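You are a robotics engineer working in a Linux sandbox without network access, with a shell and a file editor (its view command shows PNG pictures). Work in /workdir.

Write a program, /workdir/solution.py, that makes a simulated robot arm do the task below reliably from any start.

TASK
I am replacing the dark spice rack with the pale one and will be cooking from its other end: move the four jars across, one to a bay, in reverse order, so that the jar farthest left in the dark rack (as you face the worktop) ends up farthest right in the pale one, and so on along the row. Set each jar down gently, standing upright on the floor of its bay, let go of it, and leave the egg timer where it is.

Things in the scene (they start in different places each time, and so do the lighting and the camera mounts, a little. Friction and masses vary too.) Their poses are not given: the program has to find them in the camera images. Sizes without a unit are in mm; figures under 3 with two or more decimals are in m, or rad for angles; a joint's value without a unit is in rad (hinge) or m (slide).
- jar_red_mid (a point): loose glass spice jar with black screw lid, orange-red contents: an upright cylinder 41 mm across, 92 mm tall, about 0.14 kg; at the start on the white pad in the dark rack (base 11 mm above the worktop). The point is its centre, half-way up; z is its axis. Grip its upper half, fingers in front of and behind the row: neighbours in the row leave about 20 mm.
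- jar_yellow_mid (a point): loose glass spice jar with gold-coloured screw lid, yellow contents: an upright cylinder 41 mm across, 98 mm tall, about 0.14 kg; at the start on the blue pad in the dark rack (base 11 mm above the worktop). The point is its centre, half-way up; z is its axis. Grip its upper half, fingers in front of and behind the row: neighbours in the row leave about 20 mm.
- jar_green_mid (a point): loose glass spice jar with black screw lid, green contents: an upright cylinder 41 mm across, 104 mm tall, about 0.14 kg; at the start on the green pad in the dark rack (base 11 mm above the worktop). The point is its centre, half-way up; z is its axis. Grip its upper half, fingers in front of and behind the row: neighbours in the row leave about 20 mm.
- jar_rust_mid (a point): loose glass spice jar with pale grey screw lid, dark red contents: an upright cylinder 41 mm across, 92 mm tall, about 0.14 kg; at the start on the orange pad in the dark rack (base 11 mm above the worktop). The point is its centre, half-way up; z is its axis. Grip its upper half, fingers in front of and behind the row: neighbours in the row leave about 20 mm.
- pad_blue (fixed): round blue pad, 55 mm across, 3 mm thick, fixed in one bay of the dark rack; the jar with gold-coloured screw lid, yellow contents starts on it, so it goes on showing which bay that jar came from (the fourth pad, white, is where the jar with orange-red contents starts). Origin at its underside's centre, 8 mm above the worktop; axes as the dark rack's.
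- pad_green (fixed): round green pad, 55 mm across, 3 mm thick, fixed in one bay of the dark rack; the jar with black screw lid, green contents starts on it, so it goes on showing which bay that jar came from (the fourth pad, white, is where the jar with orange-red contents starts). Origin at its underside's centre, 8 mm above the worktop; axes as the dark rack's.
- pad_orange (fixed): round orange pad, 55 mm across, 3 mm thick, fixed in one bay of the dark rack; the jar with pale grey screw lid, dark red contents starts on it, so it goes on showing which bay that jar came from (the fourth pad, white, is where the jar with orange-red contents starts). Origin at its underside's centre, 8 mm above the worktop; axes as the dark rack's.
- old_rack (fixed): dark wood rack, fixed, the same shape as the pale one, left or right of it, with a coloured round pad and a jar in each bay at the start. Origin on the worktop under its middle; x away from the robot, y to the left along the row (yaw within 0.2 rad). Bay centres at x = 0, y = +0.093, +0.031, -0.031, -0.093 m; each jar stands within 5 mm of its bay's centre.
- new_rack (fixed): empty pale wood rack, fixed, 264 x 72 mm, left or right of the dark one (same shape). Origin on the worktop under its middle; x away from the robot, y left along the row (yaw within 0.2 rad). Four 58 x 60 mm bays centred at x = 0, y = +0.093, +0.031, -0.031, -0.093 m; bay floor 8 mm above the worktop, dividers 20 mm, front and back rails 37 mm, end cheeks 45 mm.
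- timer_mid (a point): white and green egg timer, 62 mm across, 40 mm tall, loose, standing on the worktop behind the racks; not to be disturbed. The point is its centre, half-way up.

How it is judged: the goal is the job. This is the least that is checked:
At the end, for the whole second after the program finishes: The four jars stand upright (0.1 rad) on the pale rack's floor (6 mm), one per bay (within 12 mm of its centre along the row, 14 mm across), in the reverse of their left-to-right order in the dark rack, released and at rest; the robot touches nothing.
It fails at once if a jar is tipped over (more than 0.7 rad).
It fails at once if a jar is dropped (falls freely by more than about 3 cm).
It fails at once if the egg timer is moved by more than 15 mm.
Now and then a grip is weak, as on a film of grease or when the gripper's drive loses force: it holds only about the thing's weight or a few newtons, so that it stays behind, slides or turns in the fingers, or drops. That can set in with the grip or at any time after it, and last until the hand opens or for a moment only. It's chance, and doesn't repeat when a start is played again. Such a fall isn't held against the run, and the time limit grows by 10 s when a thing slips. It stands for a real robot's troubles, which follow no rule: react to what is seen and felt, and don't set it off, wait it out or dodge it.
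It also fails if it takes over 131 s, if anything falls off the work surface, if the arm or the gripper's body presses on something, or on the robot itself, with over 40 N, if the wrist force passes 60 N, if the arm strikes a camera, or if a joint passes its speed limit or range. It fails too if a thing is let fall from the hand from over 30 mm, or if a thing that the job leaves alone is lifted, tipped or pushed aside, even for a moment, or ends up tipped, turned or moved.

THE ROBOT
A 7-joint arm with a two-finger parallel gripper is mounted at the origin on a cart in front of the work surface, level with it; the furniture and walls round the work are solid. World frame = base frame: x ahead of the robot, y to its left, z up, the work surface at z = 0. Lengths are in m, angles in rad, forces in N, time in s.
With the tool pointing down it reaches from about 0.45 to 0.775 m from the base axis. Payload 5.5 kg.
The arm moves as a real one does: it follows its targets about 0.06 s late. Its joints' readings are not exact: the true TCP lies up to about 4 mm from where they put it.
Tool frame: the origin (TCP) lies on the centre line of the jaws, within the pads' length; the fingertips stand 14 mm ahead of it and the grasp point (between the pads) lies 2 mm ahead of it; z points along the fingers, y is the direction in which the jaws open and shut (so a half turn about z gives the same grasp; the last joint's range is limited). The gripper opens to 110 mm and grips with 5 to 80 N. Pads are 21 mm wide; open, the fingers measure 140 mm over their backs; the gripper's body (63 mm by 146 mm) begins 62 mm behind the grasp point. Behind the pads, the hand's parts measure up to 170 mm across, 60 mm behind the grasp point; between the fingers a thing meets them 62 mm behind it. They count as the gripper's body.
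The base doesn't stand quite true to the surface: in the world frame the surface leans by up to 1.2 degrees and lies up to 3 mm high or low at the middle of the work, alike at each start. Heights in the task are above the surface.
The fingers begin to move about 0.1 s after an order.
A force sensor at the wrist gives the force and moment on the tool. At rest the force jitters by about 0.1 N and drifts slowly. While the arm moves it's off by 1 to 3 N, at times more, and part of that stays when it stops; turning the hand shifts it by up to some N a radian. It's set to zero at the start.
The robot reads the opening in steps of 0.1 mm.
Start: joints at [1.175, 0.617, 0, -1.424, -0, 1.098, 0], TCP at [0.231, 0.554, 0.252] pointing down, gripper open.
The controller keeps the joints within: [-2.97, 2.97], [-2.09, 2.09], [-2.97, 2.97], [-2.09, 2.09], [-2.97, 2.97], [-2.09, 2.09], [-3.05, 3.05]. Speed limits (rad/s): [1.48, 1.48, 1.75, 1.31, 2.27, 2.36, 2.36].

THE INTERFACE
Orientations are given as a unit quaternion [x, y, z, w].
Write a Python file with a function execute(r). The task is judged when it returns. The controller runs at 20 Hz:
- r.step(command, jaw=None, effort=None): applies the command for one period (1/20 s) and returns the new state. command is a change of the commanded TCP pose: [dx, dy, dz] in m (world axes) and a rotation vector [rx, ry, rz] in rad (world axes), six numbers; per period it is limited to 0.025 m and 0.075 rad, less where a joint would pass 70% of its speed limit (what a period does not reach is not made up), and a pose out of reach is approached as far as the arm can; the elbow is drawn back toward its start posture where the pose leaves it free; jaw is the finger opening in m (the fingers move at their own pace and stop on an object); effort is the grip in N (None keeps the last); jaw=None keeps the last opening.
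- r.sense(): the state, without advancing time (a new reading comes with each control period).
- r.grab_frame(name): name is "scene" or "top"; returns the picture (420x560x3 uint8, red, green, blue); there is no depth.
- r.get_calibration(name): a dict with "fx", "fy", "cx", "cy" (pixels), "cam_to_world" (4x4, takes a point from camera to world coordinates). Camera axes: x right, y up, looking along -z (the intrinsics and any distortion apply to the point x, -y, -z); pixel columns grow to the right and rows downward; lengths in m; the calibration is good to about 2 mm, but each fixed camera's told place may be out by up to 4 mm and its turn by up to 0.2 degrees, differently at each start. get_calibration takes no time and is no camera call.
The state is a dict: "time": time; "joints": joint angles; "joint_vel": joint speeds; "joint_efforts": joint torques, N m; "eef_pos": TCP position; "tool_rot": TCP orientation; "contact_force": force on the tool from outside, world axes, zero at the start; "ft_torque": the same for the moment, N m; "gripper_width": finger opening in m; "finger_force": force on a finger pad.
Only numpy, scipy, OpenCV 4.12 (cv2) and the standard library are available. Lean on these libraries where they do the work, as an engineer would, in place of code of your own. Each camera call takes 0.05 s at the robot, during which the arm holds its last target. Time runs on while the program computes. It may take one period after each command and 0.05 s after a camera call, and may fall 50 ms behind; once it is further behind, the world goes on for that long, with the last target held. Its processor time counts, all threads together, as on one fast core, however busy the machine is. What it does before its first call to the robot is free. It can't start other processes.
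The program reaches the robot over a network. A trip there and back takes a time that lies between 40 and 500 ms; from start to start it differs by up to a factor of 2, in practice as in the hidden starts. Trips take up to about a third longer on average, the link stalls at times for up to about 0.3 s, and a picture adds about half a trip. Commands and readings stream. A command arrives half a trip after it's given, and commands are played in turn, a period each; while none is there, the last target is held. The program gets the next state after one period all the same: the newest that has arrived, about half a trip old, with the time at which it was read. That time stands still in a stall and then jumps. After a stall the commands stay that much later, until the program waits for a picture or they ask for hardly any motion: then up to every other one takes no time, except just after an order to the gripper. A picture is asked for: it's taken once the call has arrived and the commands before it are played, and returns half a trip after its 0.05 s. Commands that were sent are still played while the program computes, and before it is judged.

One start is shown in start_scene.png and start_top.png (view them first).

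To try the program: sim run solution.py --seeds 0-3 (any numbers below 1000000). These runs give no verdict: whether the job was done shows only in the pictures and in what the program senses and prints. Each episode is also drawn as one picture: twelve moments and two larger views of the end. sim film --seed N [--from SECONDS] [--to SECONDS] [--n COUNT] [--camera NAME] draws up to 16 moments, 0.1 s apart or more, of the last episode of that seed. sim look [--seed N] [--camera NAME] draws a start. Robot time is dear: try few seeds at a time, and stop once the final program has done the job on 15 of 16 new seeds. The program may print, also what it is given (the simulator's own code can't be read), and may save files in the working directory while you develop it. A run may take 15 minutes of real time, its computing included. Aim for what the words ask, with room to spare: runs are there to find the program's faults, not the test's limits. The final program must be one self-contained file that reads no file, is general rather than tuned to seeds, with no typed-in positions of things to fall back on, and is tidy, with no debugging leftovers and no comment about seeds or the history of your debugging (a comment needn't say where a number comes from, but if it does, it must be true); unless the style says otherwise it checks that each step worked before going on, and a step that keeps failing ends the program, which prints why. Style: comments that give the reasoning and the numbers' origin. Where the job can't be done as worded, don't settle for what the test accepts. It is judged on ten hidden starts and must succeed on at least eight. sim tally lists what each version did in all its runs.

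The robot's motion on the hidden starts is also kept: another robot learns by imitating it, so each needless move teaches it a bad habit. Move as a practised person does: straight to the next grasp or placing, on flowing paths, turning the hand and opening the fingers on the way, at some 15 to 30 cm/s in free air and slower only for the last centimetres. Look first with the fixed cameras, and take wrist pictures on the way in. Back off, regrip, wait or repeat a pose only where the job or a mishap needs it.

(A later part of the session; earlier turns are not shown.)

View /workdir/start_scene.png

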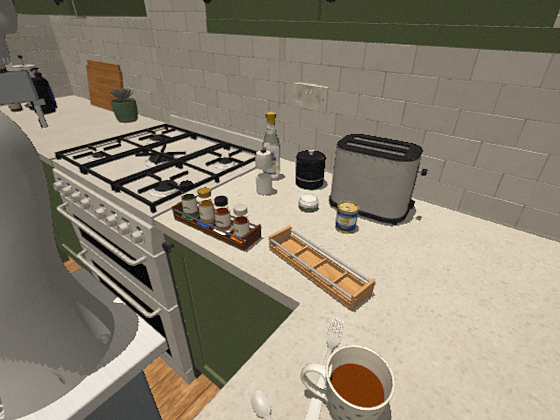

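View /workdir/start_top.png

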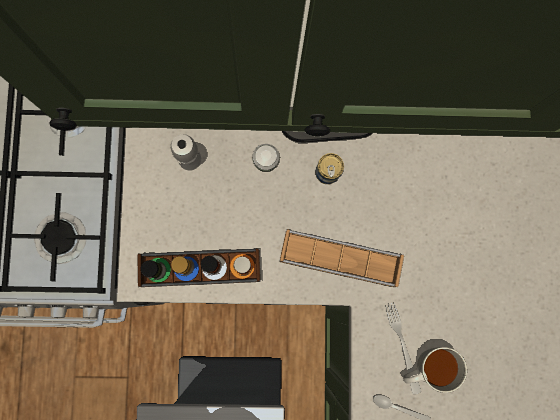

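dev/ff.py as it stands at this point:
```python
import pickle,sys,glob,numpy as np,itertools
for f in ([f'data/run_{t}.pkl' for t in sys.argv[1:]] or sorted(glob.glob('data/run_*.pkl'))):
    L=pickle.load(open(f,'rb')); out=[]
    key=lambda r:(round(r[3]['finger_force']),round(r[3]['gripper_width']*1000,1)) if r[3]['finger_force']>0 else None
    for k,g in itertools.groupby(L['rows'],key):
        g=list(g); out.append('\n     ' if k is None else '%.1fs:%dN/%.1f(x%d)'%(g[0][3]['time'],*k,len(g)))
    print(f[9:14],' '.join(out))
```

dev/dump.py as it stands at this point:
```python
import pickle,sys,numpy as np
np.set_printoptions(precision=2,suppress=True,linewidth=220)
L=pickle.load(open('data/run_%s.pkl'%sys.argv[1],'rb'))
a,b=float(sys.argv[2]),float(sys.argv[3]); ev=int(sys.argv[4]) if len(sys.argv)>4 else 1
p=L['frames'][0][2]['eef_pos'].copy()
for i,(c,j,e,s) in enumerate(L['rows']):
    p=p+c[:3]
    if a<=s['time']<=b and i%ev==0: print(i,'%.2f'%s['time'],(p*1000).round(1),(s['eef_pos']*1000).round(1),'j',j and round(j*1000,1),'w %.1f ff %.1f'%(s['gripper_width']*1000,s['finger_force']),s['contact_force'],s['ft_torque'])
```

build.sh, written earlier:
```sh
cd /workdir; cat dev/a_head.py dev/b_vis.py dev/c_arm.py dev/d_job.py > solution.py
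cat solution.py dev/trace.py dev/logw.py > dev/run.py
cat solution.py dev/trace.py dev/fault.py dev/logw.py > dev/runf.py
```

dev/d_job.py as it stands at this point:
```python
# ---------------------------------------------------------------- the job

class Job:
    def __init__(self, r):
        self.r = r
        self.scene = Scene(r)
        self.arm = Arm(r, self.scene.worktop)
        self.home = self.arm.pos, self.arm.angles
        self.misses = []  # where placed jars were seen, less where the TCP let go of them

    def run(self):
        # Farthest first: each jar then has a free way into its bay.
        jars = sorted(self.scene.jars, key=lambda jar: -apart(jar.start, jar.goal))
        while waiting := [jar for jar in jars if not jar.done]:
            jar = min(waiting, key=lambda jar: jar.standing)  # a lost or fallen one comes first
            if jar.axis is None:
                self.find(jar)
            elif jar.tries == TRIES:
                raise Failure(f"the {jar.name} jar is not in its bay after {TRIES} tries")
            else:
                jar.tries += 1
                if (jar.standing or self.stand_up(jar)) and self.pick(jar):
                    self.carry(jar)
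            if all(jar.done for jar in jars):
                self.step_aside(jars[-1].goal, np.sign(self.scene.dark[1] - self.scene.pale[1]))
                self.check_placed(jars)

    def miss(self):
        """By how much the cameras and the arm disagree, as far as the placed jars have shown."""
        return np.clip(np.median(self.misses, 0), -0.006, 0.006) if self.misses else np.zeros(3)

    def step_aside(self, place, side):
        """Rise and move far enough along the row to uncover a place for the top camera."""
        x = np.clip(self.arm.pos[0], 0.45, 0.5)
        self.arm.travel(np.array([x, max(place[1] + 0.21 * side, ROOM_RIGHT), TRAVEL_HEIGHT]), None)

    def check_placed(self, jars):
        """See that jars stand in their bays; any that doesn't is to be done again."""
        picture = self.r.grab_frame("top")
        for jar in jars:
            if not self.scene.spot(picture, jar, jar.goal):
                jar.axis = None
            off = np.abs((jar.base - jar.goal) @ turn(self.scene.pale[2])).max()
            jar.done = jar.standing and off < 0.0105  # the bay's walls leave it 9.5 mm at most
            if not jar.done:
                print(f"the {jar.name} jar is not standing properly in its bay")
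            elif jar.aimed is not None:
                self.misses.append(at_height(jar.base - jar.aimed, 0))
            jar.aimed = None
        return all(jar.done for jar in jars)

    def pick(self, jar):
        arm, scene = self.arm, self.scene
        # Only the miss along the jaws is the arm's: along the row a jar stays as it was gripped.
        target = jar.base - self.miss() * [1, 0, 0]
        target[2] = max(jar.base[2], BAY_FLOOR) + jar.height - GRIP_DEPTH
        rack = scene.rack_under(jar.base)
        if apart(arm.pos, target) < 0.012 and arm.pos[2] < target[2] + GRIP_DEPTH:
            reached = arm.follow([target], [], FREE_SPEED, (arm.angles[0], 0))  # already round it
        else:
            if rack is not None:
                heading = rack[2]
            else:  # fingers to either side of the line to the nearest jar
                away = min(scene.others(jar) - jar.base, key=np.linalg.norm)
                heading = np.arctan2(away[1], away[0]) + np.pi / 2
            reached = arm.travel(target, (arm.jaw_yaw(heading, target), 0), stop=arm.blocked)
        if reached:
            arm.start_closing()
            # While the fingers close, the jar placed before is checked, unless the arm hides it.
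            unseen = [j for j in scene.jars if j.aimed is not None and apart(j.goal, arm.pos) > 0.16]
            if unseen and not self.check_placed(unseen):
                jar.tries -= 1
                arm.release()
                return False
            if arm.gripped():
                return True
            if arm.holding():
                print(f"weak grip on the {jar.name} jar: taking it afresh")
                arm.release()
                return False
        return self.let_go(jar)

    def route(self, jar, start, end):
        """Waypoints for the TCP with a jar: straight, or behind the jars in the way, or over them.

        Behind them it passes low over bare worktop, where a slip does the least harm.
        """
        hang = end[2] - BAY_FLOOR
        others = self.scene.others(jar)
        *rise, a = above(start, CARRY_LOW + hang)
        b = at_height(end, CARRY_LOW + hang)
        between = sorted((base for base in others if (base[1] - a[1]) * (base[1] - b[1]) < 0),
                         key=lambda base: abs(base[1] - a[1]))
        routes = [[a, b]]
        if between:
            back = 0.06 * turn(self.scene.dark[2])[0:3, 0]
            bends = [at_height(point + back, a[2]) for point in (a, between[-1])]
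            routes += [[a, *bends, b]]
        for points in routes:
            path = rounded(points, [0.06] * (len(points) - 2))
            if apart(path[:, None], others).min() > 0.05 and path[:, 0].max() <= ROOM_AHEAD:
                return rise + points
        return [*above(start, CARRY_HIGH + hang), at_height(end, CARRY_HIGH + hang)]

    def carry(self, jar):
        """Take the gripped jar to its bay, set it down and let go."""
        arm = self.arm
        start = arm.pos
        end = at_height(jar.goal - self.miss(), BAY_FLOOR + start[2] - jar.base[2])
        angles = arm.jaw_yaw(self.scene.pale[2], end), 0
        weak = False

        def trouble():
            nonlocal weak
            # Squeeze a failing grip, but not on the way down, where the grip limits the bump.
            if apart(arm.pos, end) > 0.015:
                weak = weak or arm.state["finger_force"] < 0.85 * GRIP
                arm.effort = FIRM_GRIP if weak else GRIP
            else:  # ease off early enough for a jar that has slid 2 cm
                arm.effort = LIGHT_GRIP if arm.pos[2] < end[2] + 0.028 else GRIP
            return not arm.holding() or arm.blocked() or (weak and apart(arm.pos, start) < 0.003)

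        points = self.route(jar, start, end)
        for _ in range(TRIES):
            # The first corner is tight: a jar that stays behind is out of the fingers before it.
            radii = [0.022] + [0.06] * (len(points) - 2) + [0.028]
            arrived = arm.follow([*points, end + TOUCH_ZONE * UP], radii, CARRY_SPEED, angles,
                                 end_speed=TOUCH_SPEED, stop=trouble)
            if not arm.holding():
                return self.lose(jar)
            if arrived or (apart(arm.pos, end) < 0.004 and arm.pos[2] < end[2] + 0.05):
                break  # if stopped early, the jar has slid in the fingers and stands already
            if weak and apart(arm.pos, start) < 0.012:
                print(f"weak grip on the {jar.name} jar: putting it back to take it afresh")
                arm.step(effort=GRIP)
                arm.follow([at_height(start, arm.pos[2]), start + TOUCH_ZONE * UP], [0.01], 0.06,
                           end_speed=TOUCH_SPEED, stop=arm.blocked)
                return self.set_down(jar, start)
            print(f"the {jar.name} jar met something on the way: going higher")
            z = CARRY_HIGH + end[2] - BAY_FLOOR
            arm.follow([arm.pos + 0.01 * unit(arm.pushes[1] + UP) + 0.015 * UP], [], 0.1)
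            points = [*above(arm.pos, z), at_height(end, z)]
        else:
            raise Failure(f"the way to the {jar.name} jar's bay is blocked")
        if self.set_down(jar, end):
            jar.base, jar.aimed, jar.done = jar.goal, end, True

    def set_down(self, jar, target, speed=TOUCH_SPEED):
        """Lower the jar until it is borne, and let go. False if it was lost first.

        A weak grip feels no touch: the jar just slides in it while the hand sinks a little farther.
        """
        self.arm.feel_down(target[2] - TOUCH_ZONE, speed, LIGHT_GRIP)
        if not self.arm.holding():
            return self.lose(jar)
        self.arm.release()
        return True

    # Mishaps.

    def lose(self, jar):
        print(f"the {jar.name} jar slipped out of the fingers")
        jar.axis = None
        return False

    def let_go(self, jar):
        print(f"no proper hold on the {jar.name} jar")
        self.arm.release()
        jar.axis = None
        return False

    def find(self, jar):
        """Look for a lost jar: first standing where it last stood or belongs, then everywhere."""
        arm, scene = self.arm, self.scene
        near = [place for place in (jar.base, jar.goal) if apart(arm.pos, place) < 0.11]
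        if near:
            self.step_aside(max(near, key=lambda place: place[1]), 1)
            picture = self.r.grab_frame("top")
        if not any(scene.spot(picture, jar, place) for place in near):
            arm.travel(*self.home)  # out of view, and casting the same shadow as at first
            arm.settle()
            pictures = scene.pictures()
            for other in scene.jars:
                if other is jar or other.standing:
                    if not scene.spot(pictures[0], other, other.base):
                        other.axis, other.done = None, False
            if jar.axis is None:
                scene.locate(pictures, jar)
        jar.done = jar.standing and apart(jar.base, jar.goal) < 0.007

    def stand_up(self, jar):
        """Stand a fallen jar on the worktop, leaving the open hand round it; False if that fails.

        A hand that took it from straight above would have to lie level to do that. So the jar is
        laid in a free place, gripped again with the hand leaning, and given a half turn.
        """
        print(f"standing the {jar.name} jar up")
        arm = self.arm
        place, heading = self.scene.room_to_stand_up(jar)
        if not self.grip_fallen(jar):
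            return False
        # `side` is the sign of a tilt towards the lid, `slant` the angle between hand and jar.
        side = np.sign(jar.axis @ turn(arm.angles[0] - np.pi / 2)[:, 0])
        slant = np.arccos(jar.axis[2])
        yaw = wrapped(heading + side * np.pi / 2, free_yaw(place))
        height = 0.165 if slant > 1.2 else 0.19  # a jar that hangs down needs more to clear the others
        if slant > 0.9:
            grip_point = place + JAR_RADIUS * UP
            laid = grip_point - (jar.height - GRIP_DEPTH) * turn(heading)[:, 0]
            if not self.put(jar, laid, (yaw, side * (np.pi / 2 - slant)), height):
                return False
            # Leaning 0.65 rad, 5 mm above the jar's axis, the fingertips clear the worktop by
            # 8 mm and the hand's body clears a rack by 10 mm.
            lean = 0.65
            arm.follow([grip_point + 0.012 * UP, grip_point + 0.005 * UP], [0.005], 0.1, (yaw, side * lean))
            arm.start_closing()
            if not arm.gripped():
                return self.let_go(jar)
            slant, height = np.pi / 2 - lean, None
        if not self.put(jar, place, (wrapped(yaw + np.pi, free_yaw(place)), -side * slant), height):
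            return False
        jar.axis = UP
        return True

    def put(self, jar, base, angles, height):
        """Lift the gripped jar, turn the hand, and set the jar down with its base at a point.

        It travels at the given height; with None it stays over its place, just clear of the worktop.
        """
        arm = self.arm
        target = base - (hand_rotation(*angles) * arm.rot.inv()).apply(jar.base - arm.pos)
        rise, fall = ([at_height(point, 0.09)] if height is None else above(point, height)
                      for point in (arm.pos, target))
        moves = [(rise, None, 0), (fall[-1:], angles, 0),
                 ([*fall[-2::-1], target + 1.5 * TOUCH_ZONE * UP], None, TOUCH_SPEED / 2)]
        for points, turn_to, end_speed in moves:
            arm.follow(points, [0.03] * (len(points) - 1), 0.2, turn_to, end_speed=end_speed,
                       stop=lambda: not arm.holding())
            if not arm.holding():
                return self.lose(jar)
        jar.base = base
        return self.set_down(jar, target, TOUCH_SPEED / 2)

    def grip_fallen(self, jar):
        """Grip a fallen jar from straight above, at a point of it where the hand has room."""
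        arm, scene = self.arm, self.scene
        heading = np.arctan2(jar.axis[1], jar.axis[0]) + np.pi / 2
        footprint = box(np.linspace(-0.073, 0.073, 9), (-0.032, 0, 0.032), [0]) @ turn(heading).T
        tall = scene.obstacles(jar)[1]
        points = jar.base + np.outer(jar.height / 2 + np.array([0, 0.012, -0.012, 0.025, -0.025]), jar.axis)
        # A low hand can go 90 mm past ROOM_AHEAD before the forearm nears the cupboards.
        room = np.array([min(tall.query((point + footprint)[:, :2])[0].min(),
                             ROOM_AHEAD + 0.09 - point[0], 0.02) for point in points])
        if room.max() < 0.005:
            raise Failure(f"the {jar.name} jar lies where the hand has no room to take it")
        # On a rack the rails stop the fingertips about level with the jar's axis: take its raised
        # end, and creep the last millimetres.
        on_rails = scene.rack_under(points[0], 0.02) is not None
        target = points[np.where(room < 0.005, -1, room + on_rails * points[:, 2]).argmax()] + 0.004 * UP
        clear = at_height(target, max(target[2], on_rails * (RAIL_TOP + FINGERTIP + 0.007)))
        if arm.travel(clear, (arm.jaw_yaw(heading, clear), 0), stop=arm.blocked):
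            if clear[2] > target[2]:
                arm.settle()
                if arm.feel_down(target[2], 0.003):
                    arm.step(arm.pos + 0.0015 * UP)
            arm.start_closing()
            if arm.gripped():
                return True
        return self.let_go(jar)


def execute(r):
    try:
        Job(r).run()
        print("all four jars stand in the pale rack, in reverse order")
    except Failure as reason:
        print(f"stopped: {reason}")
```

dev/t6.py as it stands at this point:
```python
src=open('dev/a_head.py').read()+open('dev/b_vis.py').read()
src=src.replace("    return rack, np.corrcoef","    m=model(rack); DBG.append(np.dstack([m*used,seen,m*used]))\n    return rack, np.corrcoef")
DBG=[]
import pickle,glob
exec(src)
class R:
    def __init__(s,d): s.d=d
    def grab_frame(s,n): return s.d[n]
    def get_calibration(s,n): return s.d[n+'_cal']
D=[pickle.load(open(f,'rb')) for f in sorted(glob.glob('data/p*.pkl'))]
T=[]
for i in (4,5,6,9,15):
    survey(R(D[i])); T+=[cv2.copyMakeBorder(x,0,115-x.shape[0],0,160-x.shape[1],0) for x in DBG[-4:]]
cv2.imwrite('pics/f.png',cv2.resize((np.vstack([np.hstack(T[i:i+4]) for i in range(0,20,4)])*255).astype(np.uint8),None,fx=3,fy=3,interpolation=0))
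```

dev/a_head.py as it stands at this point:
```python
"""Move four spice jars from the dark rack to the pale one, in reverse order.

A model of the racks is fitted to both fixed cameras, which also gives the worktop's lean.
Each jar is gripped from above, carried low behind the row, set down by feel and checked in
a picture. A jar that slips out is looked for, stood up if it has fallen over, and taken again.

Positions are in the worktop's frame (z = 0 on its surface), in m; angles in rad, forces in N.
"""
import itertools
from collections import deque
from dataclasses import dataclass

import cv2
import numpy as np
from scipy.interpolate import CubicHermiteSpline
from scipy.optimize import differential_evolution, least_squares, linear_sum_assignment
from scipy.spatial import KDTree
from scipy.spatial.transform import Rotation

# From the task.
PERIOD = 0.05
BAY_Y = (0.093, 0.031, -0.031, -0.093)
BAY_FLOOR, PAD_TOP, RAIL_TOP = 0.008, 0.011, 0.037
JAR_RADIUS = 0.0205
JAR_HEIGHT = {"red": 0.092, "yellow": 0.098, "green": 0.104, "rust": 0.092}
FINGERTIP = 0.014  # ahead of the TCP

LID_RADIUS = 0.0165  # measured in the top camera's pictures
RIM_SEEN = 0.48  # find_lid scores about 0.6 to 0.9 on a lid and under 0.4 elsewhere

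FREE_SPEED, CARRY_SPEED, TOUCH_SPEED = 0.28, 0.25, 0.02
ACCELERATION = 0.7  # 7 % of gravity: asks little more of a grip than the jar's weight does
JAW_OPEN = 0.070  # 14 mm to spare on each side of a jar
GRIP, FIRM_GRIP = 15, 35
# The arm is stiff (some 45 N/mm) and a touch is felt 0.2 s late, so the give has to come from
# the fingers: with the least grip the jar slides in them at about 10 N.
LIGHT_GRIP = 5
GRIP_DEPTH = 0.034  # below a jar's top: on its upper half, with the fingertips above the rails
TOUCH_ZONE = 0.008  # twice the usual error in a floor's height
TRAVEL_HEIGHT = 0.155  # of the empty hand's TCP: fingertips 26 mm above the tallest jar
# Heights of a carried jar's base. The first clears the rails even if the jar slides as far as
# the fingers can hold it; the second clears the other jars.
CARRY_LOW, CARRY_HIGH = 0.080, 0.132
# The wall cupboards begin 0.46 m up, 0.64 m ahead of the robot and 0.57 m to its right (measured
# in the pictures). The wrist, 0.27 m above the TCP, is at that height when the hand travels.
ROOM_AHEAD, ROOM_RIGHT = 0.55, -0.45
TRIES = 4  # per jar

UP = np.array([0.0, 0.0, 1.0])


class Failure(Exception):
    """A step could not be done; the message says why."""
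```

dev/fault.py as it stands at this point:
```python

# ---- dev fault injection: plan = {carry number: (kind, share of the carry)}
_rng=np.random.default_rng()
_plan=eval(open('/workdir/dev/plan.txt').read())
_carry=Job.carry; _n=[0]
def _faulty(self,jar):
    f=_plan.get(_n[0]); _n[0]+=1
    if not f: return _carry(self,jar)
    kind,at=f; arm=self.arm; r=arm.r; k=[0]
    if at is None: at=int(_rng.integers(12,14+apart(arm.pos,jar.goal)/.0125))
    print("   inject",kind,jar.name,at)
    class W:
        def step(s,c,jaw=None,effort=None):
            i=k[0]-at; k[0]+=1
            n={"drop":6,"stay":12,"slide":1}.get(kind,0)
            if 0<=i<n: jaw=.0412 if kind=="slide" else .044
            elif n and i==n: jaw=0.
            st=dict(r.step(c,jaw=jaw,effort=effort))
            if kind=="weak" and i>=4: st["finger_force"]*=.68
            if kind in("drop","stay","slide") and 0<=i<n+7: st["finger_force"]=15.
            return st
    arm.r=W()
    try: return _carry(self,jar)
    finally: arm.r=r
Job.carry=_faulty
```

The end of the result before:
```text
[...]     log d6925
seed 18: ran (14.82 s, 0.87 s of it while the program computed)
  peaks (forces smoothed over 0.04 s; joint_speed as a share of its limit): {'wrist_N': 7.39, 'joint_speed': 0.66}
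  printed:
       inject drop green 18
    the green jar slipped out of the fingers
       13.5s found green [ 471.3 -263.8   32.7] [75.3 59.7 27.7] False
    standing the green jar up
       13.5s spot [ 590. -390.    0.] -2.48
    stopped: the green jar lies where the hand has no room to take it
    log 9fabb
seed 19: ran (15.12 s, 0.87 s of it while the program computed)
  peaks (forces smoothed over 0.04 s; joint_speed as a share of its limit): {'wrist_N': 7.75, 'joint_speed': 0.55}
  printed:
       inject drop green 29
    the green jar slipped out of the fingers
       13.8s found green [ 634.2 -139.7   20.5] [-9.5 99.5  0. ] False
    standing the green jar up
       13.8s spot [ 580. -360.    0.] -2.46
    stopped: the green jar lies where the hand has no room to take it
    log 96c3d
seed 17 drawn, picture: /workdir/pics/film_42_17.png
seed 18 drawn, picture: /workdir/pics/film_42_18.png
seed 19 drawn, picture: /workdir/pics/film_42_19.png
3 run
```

```bash
cd /workdir; python3 dev/ff.py d6925; cat > dev/fr3.py <<'E'
import pickle,sys,numpy as np,cv2
rows=[]
for t in sys.argv[1:]:
    L=pickle.load(open('data/run_%s.pkl'%t,'rb')); F=L['frames']
    k=max(i for i,f in enumerate(F) if f[0]=='scene')
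    rows.append(np.hstack([cv2.resize((f[130:330,110:440] if n=='top' else f[150:350,110:440])[...,::-1],None,fx=2.2,fy=2.2,interpolation=cv2.INTER_CUBIC) for n,i,s,f in F[k-1:k+1]]))
cv2.imwrite('pics/f.png',np.vstack(rows))
E
python3 dev/fr3.py d6925 9fabb 96c3d
```

View /workdir/pics/f.png

```text
d6925 
      3.7s:15N/39.7(x4) 3.9s:7N/39.8(x1) 3.9s:6N/39.9(x55) 
      7.0s:5N/39.9(x7) 
      8.1s:15N/39.7(x69) 11.6s:5N/39.9(x24) 
      16.2s:15N/39.7(x3) 16.3s:11N/39.8(x1) 16.4s:3N/39.9(x1) 16.5s:2N/39.9(x16) 17.3s:5N/39.9(x5) 
      18.3s:15N/39.7(x48) 20.7s:0N/40.3(x1)
```

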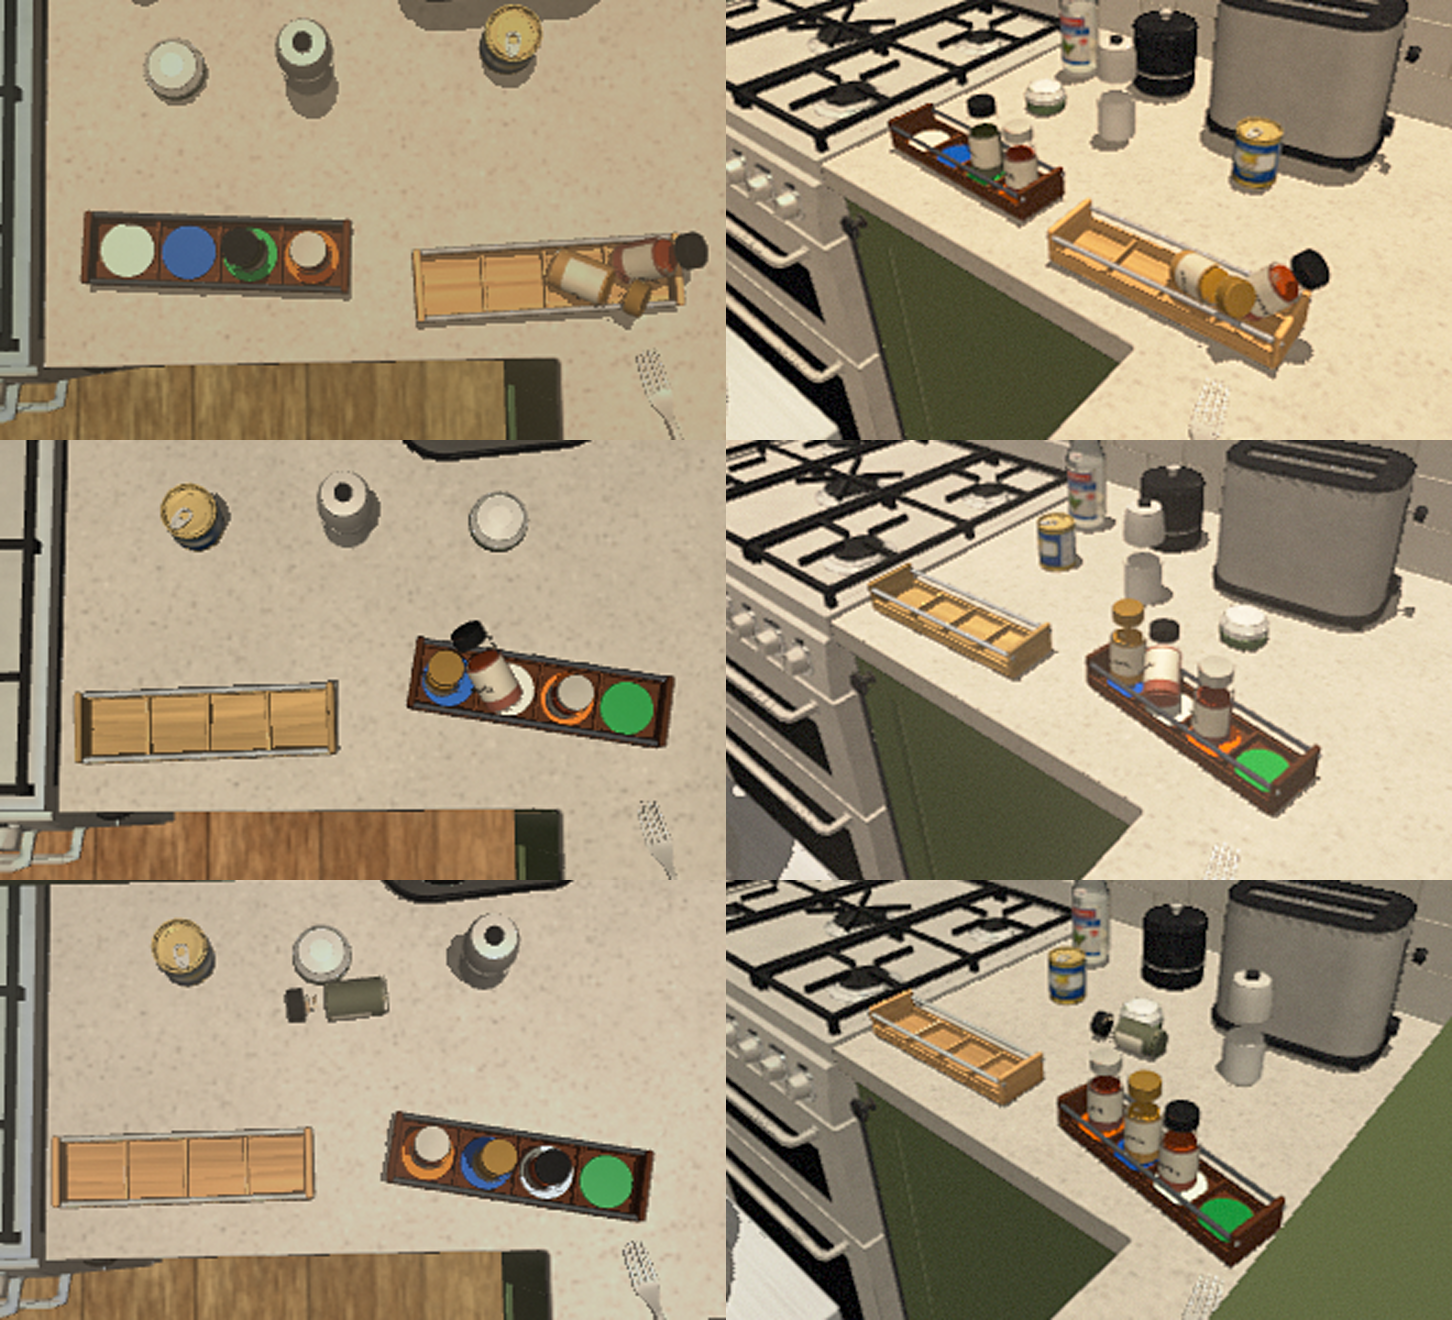

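```bash
cd /workdir; python3 - <<'E'
s=open('dev/d_job.py').read()
old=s[s.index("        weak = False\n"):s.index("        points = self.route")]
new='''        weak = False

        def trouble():
            """A weak grip counts only above the jar's old place: later, the bay is the best refuge."""
            nonlocal weak
            weak = apart(arm.pos, start) < 0.003 < apart(start, end) and arm.state["finger_force"] < 0.85 * GRIP
            if apart(arm.pos, end) < 0.003 and arm.pos[2] < end[2] + 0.028 and arm.pos[2] < arm.sensed_height():
                arm.effort = LIGHT_GRIP  # early enough for a jar that has slid 2 cm
            return weak or not arm.holding() or arm.blocked()

'''
new='''        weak, top = False, start[2]

        def trouble():
            nonlocal weak, top
            top = max(top, arm.pos[2])
            sinking = arm.pos[2] < top - 0.02
            if sinking and arm.pos[2] < end[2] + 0.028:  # early enough for a jar that has slid 2 cm
                arm.effort = LIGHT_GRIP
            # Squeezing doesn't help a weak drive. Once under way, the bay is the best place to head for.
            weak = not sinking and apart(arm.pos, start) < 0.003 and arm.state["finger_force"] < 0.85 * GRIP
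            return weak or not arm.holding() or arm.blocked()

'''
s=s.replace(old,new)
s=s.replace("            if weak and apart(arm.pos, start) < 0.012:\n","            if weak:\n").replace("                arm.step(effort=GRIP)\n","")
s=s.replace("            if arrived or (apart(arm.pos, end) < 0.004 and arm.pos[2] < end[2] + 0.05):","            if arrived or (not weak and apart(arm.pos, end) < 0.004 and arm.pos[2] < end[2] + 0.05):")
open('dev/d_job.py','w').write(s)
s=open('dev/a_head.py').read()
s=s.replace("GRIP, FIRM_GRIP = 15, 35","GRIP = 15  # holds about 30 N, twenty times a jar's weight")
open('dev/a_head.py','w').write(s)
s=open('dev/fault.py').read()
s=s.replace('''    if at is None:''','''    if kind=="topple":
        hang=arm.pos[2]-jar.base[2]; S=self.scene
        if at=="rack":
            c=on_rack(S.pale,[0,-np.sign(jar.goal[1]-S.pale[1])*.031,0]); ang=(arm.jaw_yaw(S.pale[2],c),0); z=.03
            d=np.sign(jar.goal[1]-S.pale[1])*np.sign(turn(ang[0]-np.pi/2)[1,0]); tilt=.75*d
        else:
            c=np.array([.555,at[0],0]); ang=(wrapped(at[1],free_yaw(c)),0); tilt=.55; z=.013
        arm.follow([at_height(arm.pos,.19),np.array([min(c[0],.53),c[1],.19])],[.03],.25,ang)
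        t=c+z*UP+hand_rotation(ang[0],tilt).apply([0,0,-hang])
        arm.follow([t+.05*UP],[],.15,(ang[0],tilt)); arm.follow([t],[],.1); arm.step(jaw=.07); arm.wait(lambda:0,.6)
        arm.follow([at_height(arm.pos,.11)],[],.2); arm.follow([np.array([.5,arm.pos[1],.155])],[],.2,(ang[0],0))
        return self.lose(jar)
    if at is None:''')
open('dev/fault.py','w').write(s)
E
sh dev/build.sh; echo '{0:("topple",(-0.14,0.3)),3:("topple",(-0.2,2.6))}' > dev/plan.txt; sim run dev/runf.py --seeds 18;  echo '{0:("topple","rack"),3:("topple",(-0.1,1.6))}' > dev/plan.txt; sim run dev/runf.py --seeds 17
```

```text
seed 18: stopped at 12.17 s: the force at the wrist passed 60 N (12.17 s, 0.28 s of it while the program computed)
  peaks (forces smoothed over 0.04 s; joint_speed as a share of its limit): {'wrist_N': 63.08, 'joint_speed': 0.7}
  printed:
    log 9fabb
seed 18 drawn, picture: /workdir/pics/film_43_18.png
1 run
seed 17: stopped at 34.51 s: the arm or the gripper's body pressed on something with over 40 N (arm wrist2 on cornice_main_c1) (34.51 s, 1.07 s of it while the program computed)
  peaks (forces smoothed over 0.04 s; joint_speed as a share of its limit): {'wrist_N': 26.93, 'joint_speed': 0.48}
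  printed:
    the red jar slipped out of the fingers
       21.6s found red [ 450.5 -258.5   45.3] [  2.3 -98.4 -17.4] False
    standing the red jar up
       21.6s spot [ 560. -360.    0.] -2.14
    log d6925
seed 17 drawn, picture: /workdir/pics/film_44_17.png
1 run
```

```bash
cd /workdir; python3 dev/dump.py d6925 24.5 35 5; sim film --seed 17 --from 24 --to 34.5 --n 12; sim film --seed 18 --from 8 --to 12.2 --n 8
```

```text
450 24.64 [ 460.3 -168.4  165.6] [ 461.4 -122.4  170.7] j 70.0 w 70.0 ff 0.0 [-0.31 -0.38  0.76] [ 0.02  0.01 -0.01]
455 24.90 [ 455.3 -237.   158.1] [ 459.  -193.6  162.8] j 70.0 w 70.0 ff 0.0 [ 1.42 -0.23  1.2 ] [ 0.    0.02 -0.01]
460 25.14 [ 450.9 -277.7  133.8] [ 453.4 -255.9  154.4] j 70.0 w 70.0 ff 0.0 [ 1.15 -2.54  3.26] [-0.13  0.03 -0.02]
465 25.39 [ 450.8 -280.2   77.7] [ 450.8 -280.8  115.4] j 70.0 w 70.0 ff 0.0 [-0.36 -2.3   1.35] [-0.05  0.06 -0.04]
470 25.63 [ 450.8 -279.9   56.2] [ 450.6 -280.    67. ] j 70.0 w 70.0 ff 0.0 [ 0.13 -1.09 -1.26] [ 0.02  0.03 -0.03]
475 25.90 [ 450.8 -279.9   56.2] [ 450.8 -279.9   56.1] j None w 70.0 ff 0.0 [ 0.3  -1.05  0.22] [ 0.02  0.02 -0.02]
480 26.15 [ 450.8 -279.9   56.2] [ 450.8 -279.9   56.2] j None w 70.0 ff 0.0 [ 0.35 -0.97  0.16] [ 0.03  0.02 -0.04]
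485 26.40 [ 450.8 -279.9   56.2] [ 450.8 -279.9   56.2] j None w 70.0 ff 0.0 [ 0.26 -0.82  0.19] [ 0.02  0.03 -0.03]
490 26.64 [ 450.8 -279.9   56.2] [ 450.8 -279.9   56.2] j None w 70.0 ff 0.0 [ 0.34 -0.91  0.19] [ 0.03  0.02 -0.02]
495 26.89 [ 450.8 -279.9   56.2] [ 450.8 -279.9   56.2] j None w 70.0 ff 0.0 [ 0.49 -0.82  0.11] [ 0.02  0.02 -0.03]
500 27.13 [ 450.8 -279.9   56.2] [ 450.8 -279.9   56.2] j None w 70.0 ff 0.0 [ 0.48 -0.89  0.02] [ 0.02  0.02 -0.02]
505 27.39 [ 450.8 -279.9   56.2] [ 450.8 -279.9   56.2] j None w 70.0 ff 0.0 [ 0.45 -0.89  0.18] [ 0.02  0.03 -0.03]
510 27.64 [ 450.8 -279.9   56.2] [ 450.8 -279.9   56.2] j None w 70.0 ff 0.0 [ 0.38 -0.93  0.22] [ 0.03  0.02 -0.02]
515 27.87 [ 450.8 -279.9   55.5] [ 450.8 -279.9   56.1] j None w 70.0 ff 0.0 [ 0.32 -0.9   0.15] [ 0.03  0.01 -0.03]
520 28.14 [ 450.8 -279.9   54.7] [ 450.8 -279.9   55.2] j None w 70.0 ff 0.0 [ 0.39 -0.73  0.48] [ 0.02  0.02 -0.02]
525 28.40 [ 450.8 -279.9   54. ] [ 450.8 -279.9   54.5] j None w 70.0 ff 0.0 [ 0.21 -0.73  0.31] [ 0.03  0.01 -0.02]
530 28.64 [ 450.9 -279.9   53.2] [ 450.8 -279.9   53.7] j None w 70.0 ff 0.0 [ 0.17 -0.4   0.15] [ 0.01  0.   -0.01]
535 28.89 [ 450.9 -279.9   52.5] [ 450.9 -279.9   53. ] j None w 70.0 ff 0.0 [ 0.36 -0.38  0.29] [ 0.    0.03 -0.01]
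540 29.14 [ 450.9 -279.9   51.7] [ 450.9 -279.9   52.2] j None w 70.0 ff 0.0 [ 0.61 -0.59  0.22] [ 0.01  0.04 -0.01]
545 29.29 [ 450.9 -279.9   51.1] [ 450.9 -279.9   51.8] j None w 70.0 ff 0.0 [ 0.58 -0.39  0.3 ] [ 0.02  0.03 -0.01]
550 29.65 [ 450.9 -279.9   50.8] [ 450.9 -279.8   51.2] j None w 70.0 ff 0.0 [ 0.82 -0.75  0.49] [ 0.02  0.03 -0.01]
555 29.88 [ 450.9 -279.9   50.1] [ 450.9 -279.9   51. ] j None w 70.0 ff 0.0 [ 0.81 -0.95  0.85] [ 0.02  0.03 -0.02]
560 30.15 [ 450.9 -279.8   49.3] [ 450.9 -279.9   50.2] j None w 70.0 ff 0.0 [ 0.54 -0.83  0.62] [ 0.02  0.02 -0.04]
565 30.40 [ 450.9 -279.8   48.6] [ 450.9 -279.8   49.5] j None w 70.0 ff 0.0 [ 0.57 -0.66  0.57] [ 0.03  0.03 -0.02]
570 30.62 [ 450.9 -279.8   47.8] [ 450.9 -279.8   48.8] j None w 70.0 ff 0.0 [ 0.57 -0.56  0.71] [ 0.01 -0.01 -0.02]
575 30.89 [ 450.9 -279.8   47.1] [ 450.9 -279.8   48. ] j None w 70.0 ff 0.0 [ 0.71 -0.95  0.34] [ 0.03  0.03 -0.03]
580 31.14 [ 450.9 -279.8   46.3] [ 450.9 -279.8   47.3] j None w 70.0 ff 4.0 [-0.16 -0.24  8.01] [ 0.19  0.52 -0.05]
585 31.39 [ 450.9 -279.8   47.8] [ 450.9 -279.8   47.7] j 44.0 w 70.0 ff 0.0 [ 0.28 -0.52  0.91] [ 0.02  0.03 -0.03]
590 31.64 [ 450.9 -279.8   47.8] [ 450.9 -279.8   47.8] j None w 48.1 ff 0.0 [ 0.33 -0.76  0.36] [ 0.02  0.02 -0.02]
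595 31.89 [ 450.8 -279.9   55.1] [ 450.9 -279.8   47.8] j None w 39.7 ff 15.0 [ 0.46 -0.64  0.64] [ 0.09 -0.01 -0.01]
600 32.15 [ 450.7 -280.5   95.9] [ 450.6 -279.9   60.8] j None w 39.7 ff 15.0 [ 0.71 -0.71 -2.29] [ 0.06  0.04 -0.01]
605 32.39 [ 450.5 -281.1  143.1] [ 450.6 -280.6  103.8] j None w 39.7 ff 15.0 [ 0.63  0.16 -1.28] [ 0.05  0.01 -0.02]
610 32.65 [ 450.5 -281.4  163.2] [ 450.6 -281.3  150.1] j None w 39.7 ff 15.0 [0.54 0.73 0.64] [ 0.04  0.02 -0.01]
615 32.90 [ 456.6 -284.7  163.2] [ 450.8 -281.6  163.3] j None w 39.7 ff 15.0 [-0.16 -0.53 -1.28] [ 0.08  0.06 -0.03]
620 33.12 [ 475.1 -294.8  163.1] [ 457.9 -285.5  163.2] j None w 39.7 ff 15.0 [-0.33 -0.04 -1.29] [ 0.08  0.06 -0.01]
625 33.39 [ 499.9 -308.4  163. ] [ 479.  -297.1  163. ] j None w 39.7 ff 15.0 [ 0.37 -1.2  -1.96] [ 0.12  0.04 -0.02]
630 33.62 [ 523.7 -321.3  162.9] [ 502.3 -309.7  163. ] j None w 39.7 ff 15.0 [-0.49  0.1  -0.52] [ 0.23 -0.04 -0.02]
635 33.90 [ 537.2 -328.7  162.9] [ 527.3 -323.1  162.8] j None w 39.7 ff 15.0 [ 1.97 -0.09 -1.04] [ 0.29 -0.2  -0.01]
640 34.14 [ 541.4 -329.9  160.1] [ 538.2 -329.2  162.8] j None w 39.7 ff 15.0 [ 1.11 -0.79 -1.22] [ 0.28 -0.21 -0.02]
645 34.39 [ 563.3 -329.5  130.2] [ 543.7 -329.9  157.2] j None w 39.7 ff 15.0 [-1.02 -0.89  0.96] [ 0.28 -0.1  -0.05]
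picture: /workdir/pics/part_0_17.png
picture: /workdir/pics/part_1_18.png
```

View /workdir/pics/part_1_18.png

View /workdir/pics/part_0_17.png

```bash
cd /workdir; python3 dev/dump.py 9fabb 9.5 12.2 4; cat > dev/t12.py <<'E'
import pickle,glob,numpy as np
from scipy.spatial.transform import Rotation
np.set_printoptions(precision=1,suppress=True,linewidth=200)
for f in sorted(glob.glob('data/p*.pkl')):
    d=pickle.load(open(f,'rb')); c=d['top_cal']; T=c['cam_to_world']; o=[]
    for u in (140,220,420,500):
        col=d['top'][:,u].astype(int).sum(1); v=95+np.argmax(col[95:170]>330)-.5
        r=T[:3,:3]@[(u-c['cx'])/c['fx'],-(v-c['cy'])/c['fy'],-1]; o.append((T[:3,3]+r*(.458-T[2,3])/r[2])[0]*1000)
    print(np.array(o),end=' ')
L=pickle.load(open('data/run_d6925.pkl','rb')); print()
for r in L['rows'][-14:]:
    s=r[3]; w=s['eef_pos']-Rotation.from_quat(s['tool_rot']).apply([0,0,.27]); print(round(s['time'],2),w*1000,round(np.hypot(.638-w[0],.458-w[2])*1000),s['joint_efforts'])
E
python3 dev/t12.py
```

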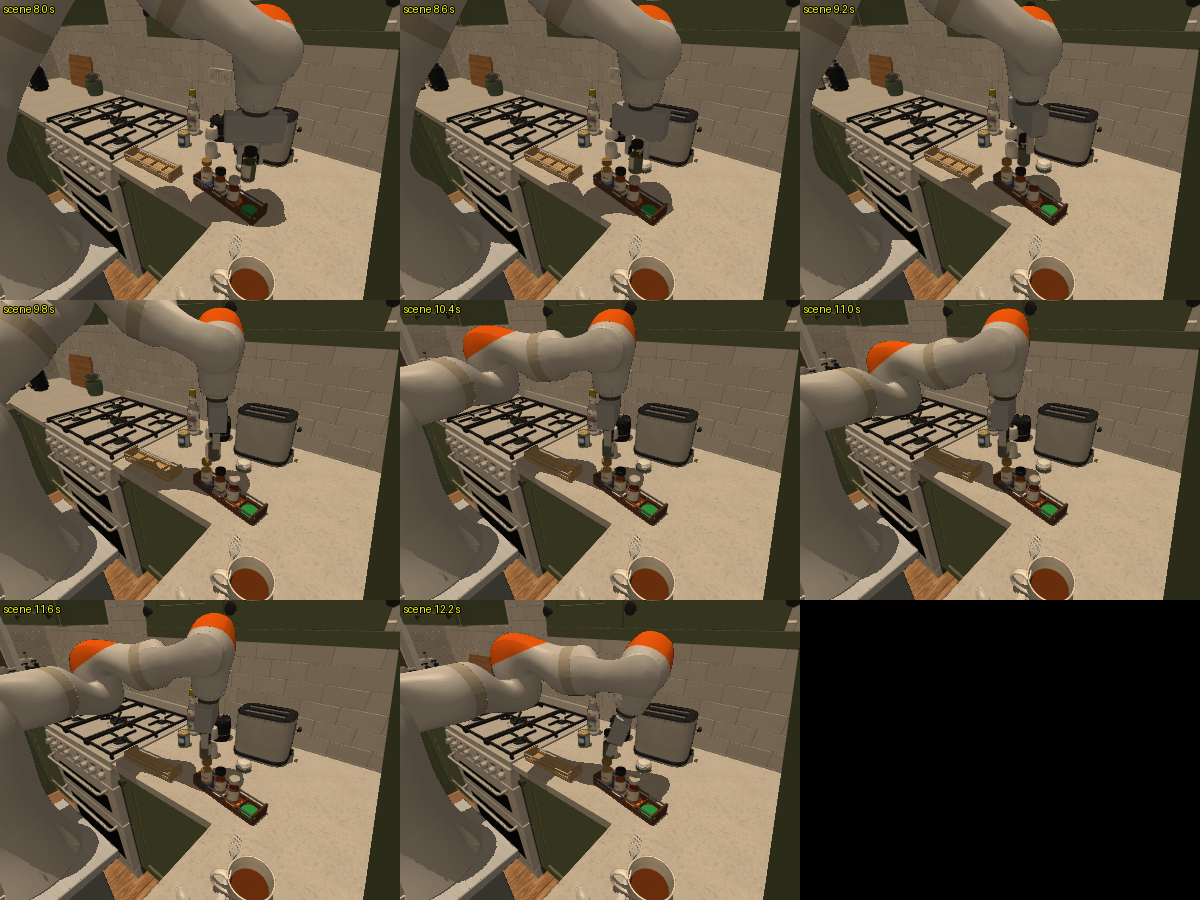

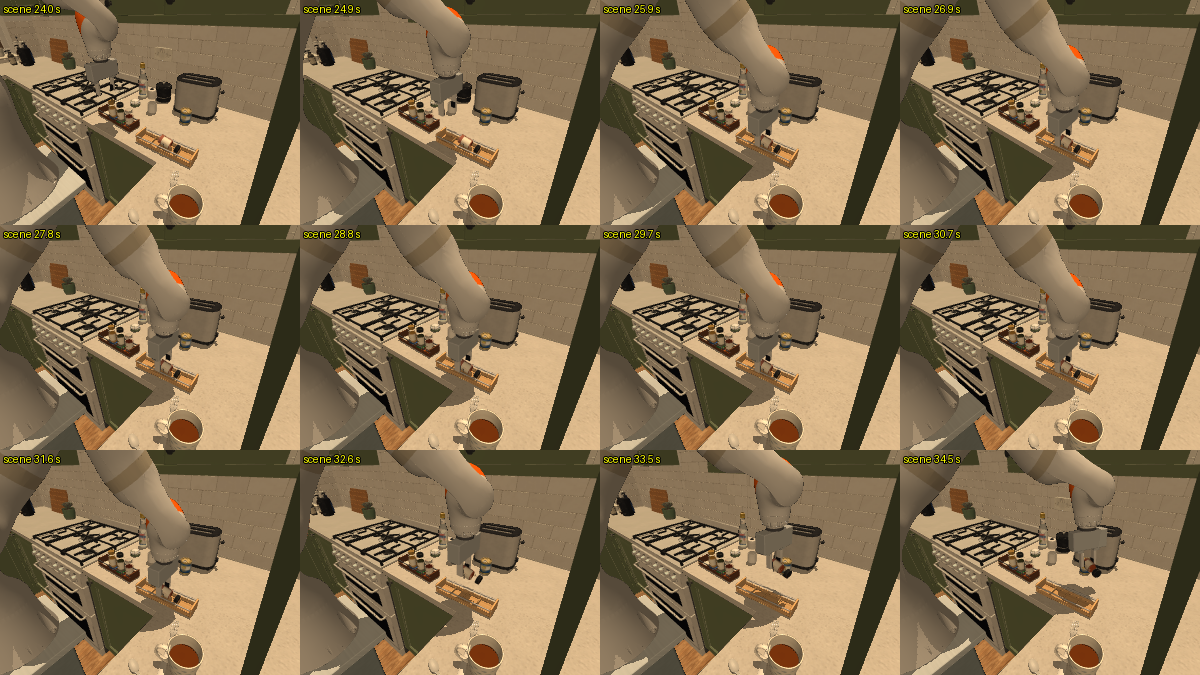

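```text
180 9.58 [ 516.  -200.4  187.7] [ 507.4 -231.7  186.3] j None w 39.7 ff 15.0 [ 0.33 -1.07 -1.69] [-0.   -0.02 -0.01]
184 9.78 [ 519.9 -184.2  187.9] [ 510.1 -218.6  185.9] j None w 39.7 ff 15.0 [-0.24  0.29 -2.15] [ 0.01 -0.02 -0.  ]
188 9.98 [ 523.5 -169.9  188.1] [ 513.1 -205.   185.6] j None w 39.7 ff 15.0 [ 0.93 -0.62 -2.13] [-0.02 -0.03 -0.02]
192 10.18 [ 526.3 -158.6  188.3] [ 515.4 -193.6  185.4] j None w 39.7 ff 15.0 [ 0.31 -1.01 -2.  ] [-0.   -0.05 -0.01]
196 10.38 [ 528.4 -150.3  188.4] [ 516.2 -188.4  185.5] j None w 39.7 ff 15.0 [ 0.26 -0.29 -1.88] [-0.   -0.06 -0.02]
200 10.58 [ 529.7 -145.   188.4] [ 511.7 -184.5  185.6] j None w 39.7 ff 15.0 [-0.16 -0.5  -2.17] [-0.03  0.01 -0.  ]
204 10.78 [ 530.2 -142.7  188.5] [ 508.2 -179.3  186.2] j None w 39.7 ff 15.0 [ 0.19 -0.52 -1.94] [-0.02  0.01 -0.02]
208 10.98 [ 530.8 -143.1  187.5] [ 507.  -176.   186.3] j None w 39.7 ff 15.0 [ 0.04 -0.68 -2.19] [-0.02  0.01 -0.02]
212 11.18 [ 533.1 -145.4  183. ] [ 507.1 -174.9  186.1] j None w 39.7 ff 15.0 [ 0.19 -0.97 -1.64] [-0.03 -0.01 -0.01]
216 11.38 [ 537.3 -149.4  175. ] [ 508.1 -176.4  183.3] j None w 39.7 ff 15.0 [-0.3  -0.58 -1.27] [-0.03  0.01 -0.01]
220 11.58 [ 542.4 -154.2  165.4] [ 510.9 -179.8  177.4] j None w 39.7 ff 15.0 [-0.56  3.46 29.72] [ 0.81  0.27 -0.01]
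224 11.78 [ 547.5 -159.   155.8] [ 515.1 -184.8  168.6] j None w 39.9 ff 15.0 [-1.97  2.13 30.5 ] [0.88 0.83 0.04]
228 11.98 [ 552.5 -163.9  146.1] [ 518.3 -190.2  159. ] j None w 40.1 ff 15.0 [-0.69  1.29 31.16] [1.32 0.8  0.03]
[639.5 638.5 638.1 637. ] [688.  645.1 642.2 642.3] [645.8 644.7 643.5 642.3] [642.3 641.7 682.6 640.4] [680.3 638.3 676.6 675.5] [641.4 640.3 638.1 638.6] [642.2 642.9 642.1 641.2] [642.5 640.8 641.3 641.2] [642.7 642.2 639.5 639. ] [693.4 647.6 645.3 644.1] [641.9 641.4 682.6 639.7] [636.6 637.3 635.8 634.9] [642.4 642.  639.3 637.2] [643.4 643.3 641.3 641.2] [685.9 640.5 639.3 684.8] [641.1 640.9 639.7 639.5] 
33.8 [ 537.8 -286.6  430.3] 104 [ -9.3 -69.6  -2.6  19.4  -1.   -0.3  -1.4]
33.83 [ 542.1 -287.2  430.1] 100 [ -9.7 -71.6  -2.3  18.5  -1.   -0.4  -1.6]
33.9 [ 549.2 -288.6  429.7] 93 [ -6.2 -71.3  -3.9  19.3  -1.1  -0.3  -1. ]
33.95 [ 553.5 -289.7  429.6] 89 [ -4.7 -71.5  -4.4  19.5  -1.2  -0.2  -0.8]
33.98 [ 555.3 -290.3  429.5] 87 [ -4.2 -72.3  -4.3  19.1  -1.2  -0.3  -0.8]
34.04 [ 559.1 -291.7  429.3] 84 [ -2.7 -71.6  -5.3  19.9  -1.2  -0.2  -0.5]
34.09 [ 561.2 -292.6  429.3] 82 [ -1.5 -71.3  -5.2  20.2  -1.2  -0.1  -0.3]
34.14 [ 562.6 -293.3  429.3] 81 [ -0.8 -71.   -5.5  20.6  -1.2  -0.1  -0.1]
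34.18 [ 563.3 -293.7  429.3] 80 [ -0.3 -71.   -5.6  20.6  -1.1  -0.1  -0.1]
34.25 [ 563.9 -294.   429.1] 80 [  0.2 -65.3  -5.1  22.7  -1.   -0.1   0. ]
34.3 [ 564.5 -294.   428.4] 79 [  0.8 -59.4  -4.4  24.4  -0.8  -0.2   0.1]
34.34 [ 565.7 -294.   426.9] 79 [  1.1 -57.2  -4.2  25.1  -0.8  -0.2   0.1]
34.39 [ 568.  -294.   423.7] 78 [  1.  -57.8  -4.2  25.1  -0.8  -0.2   0.1]
34.45 [ 572.1 -293.9  418.2] 77 [  0.7 -60.1  -4.3  24.5  -0.9  -0.1   0.1]
```

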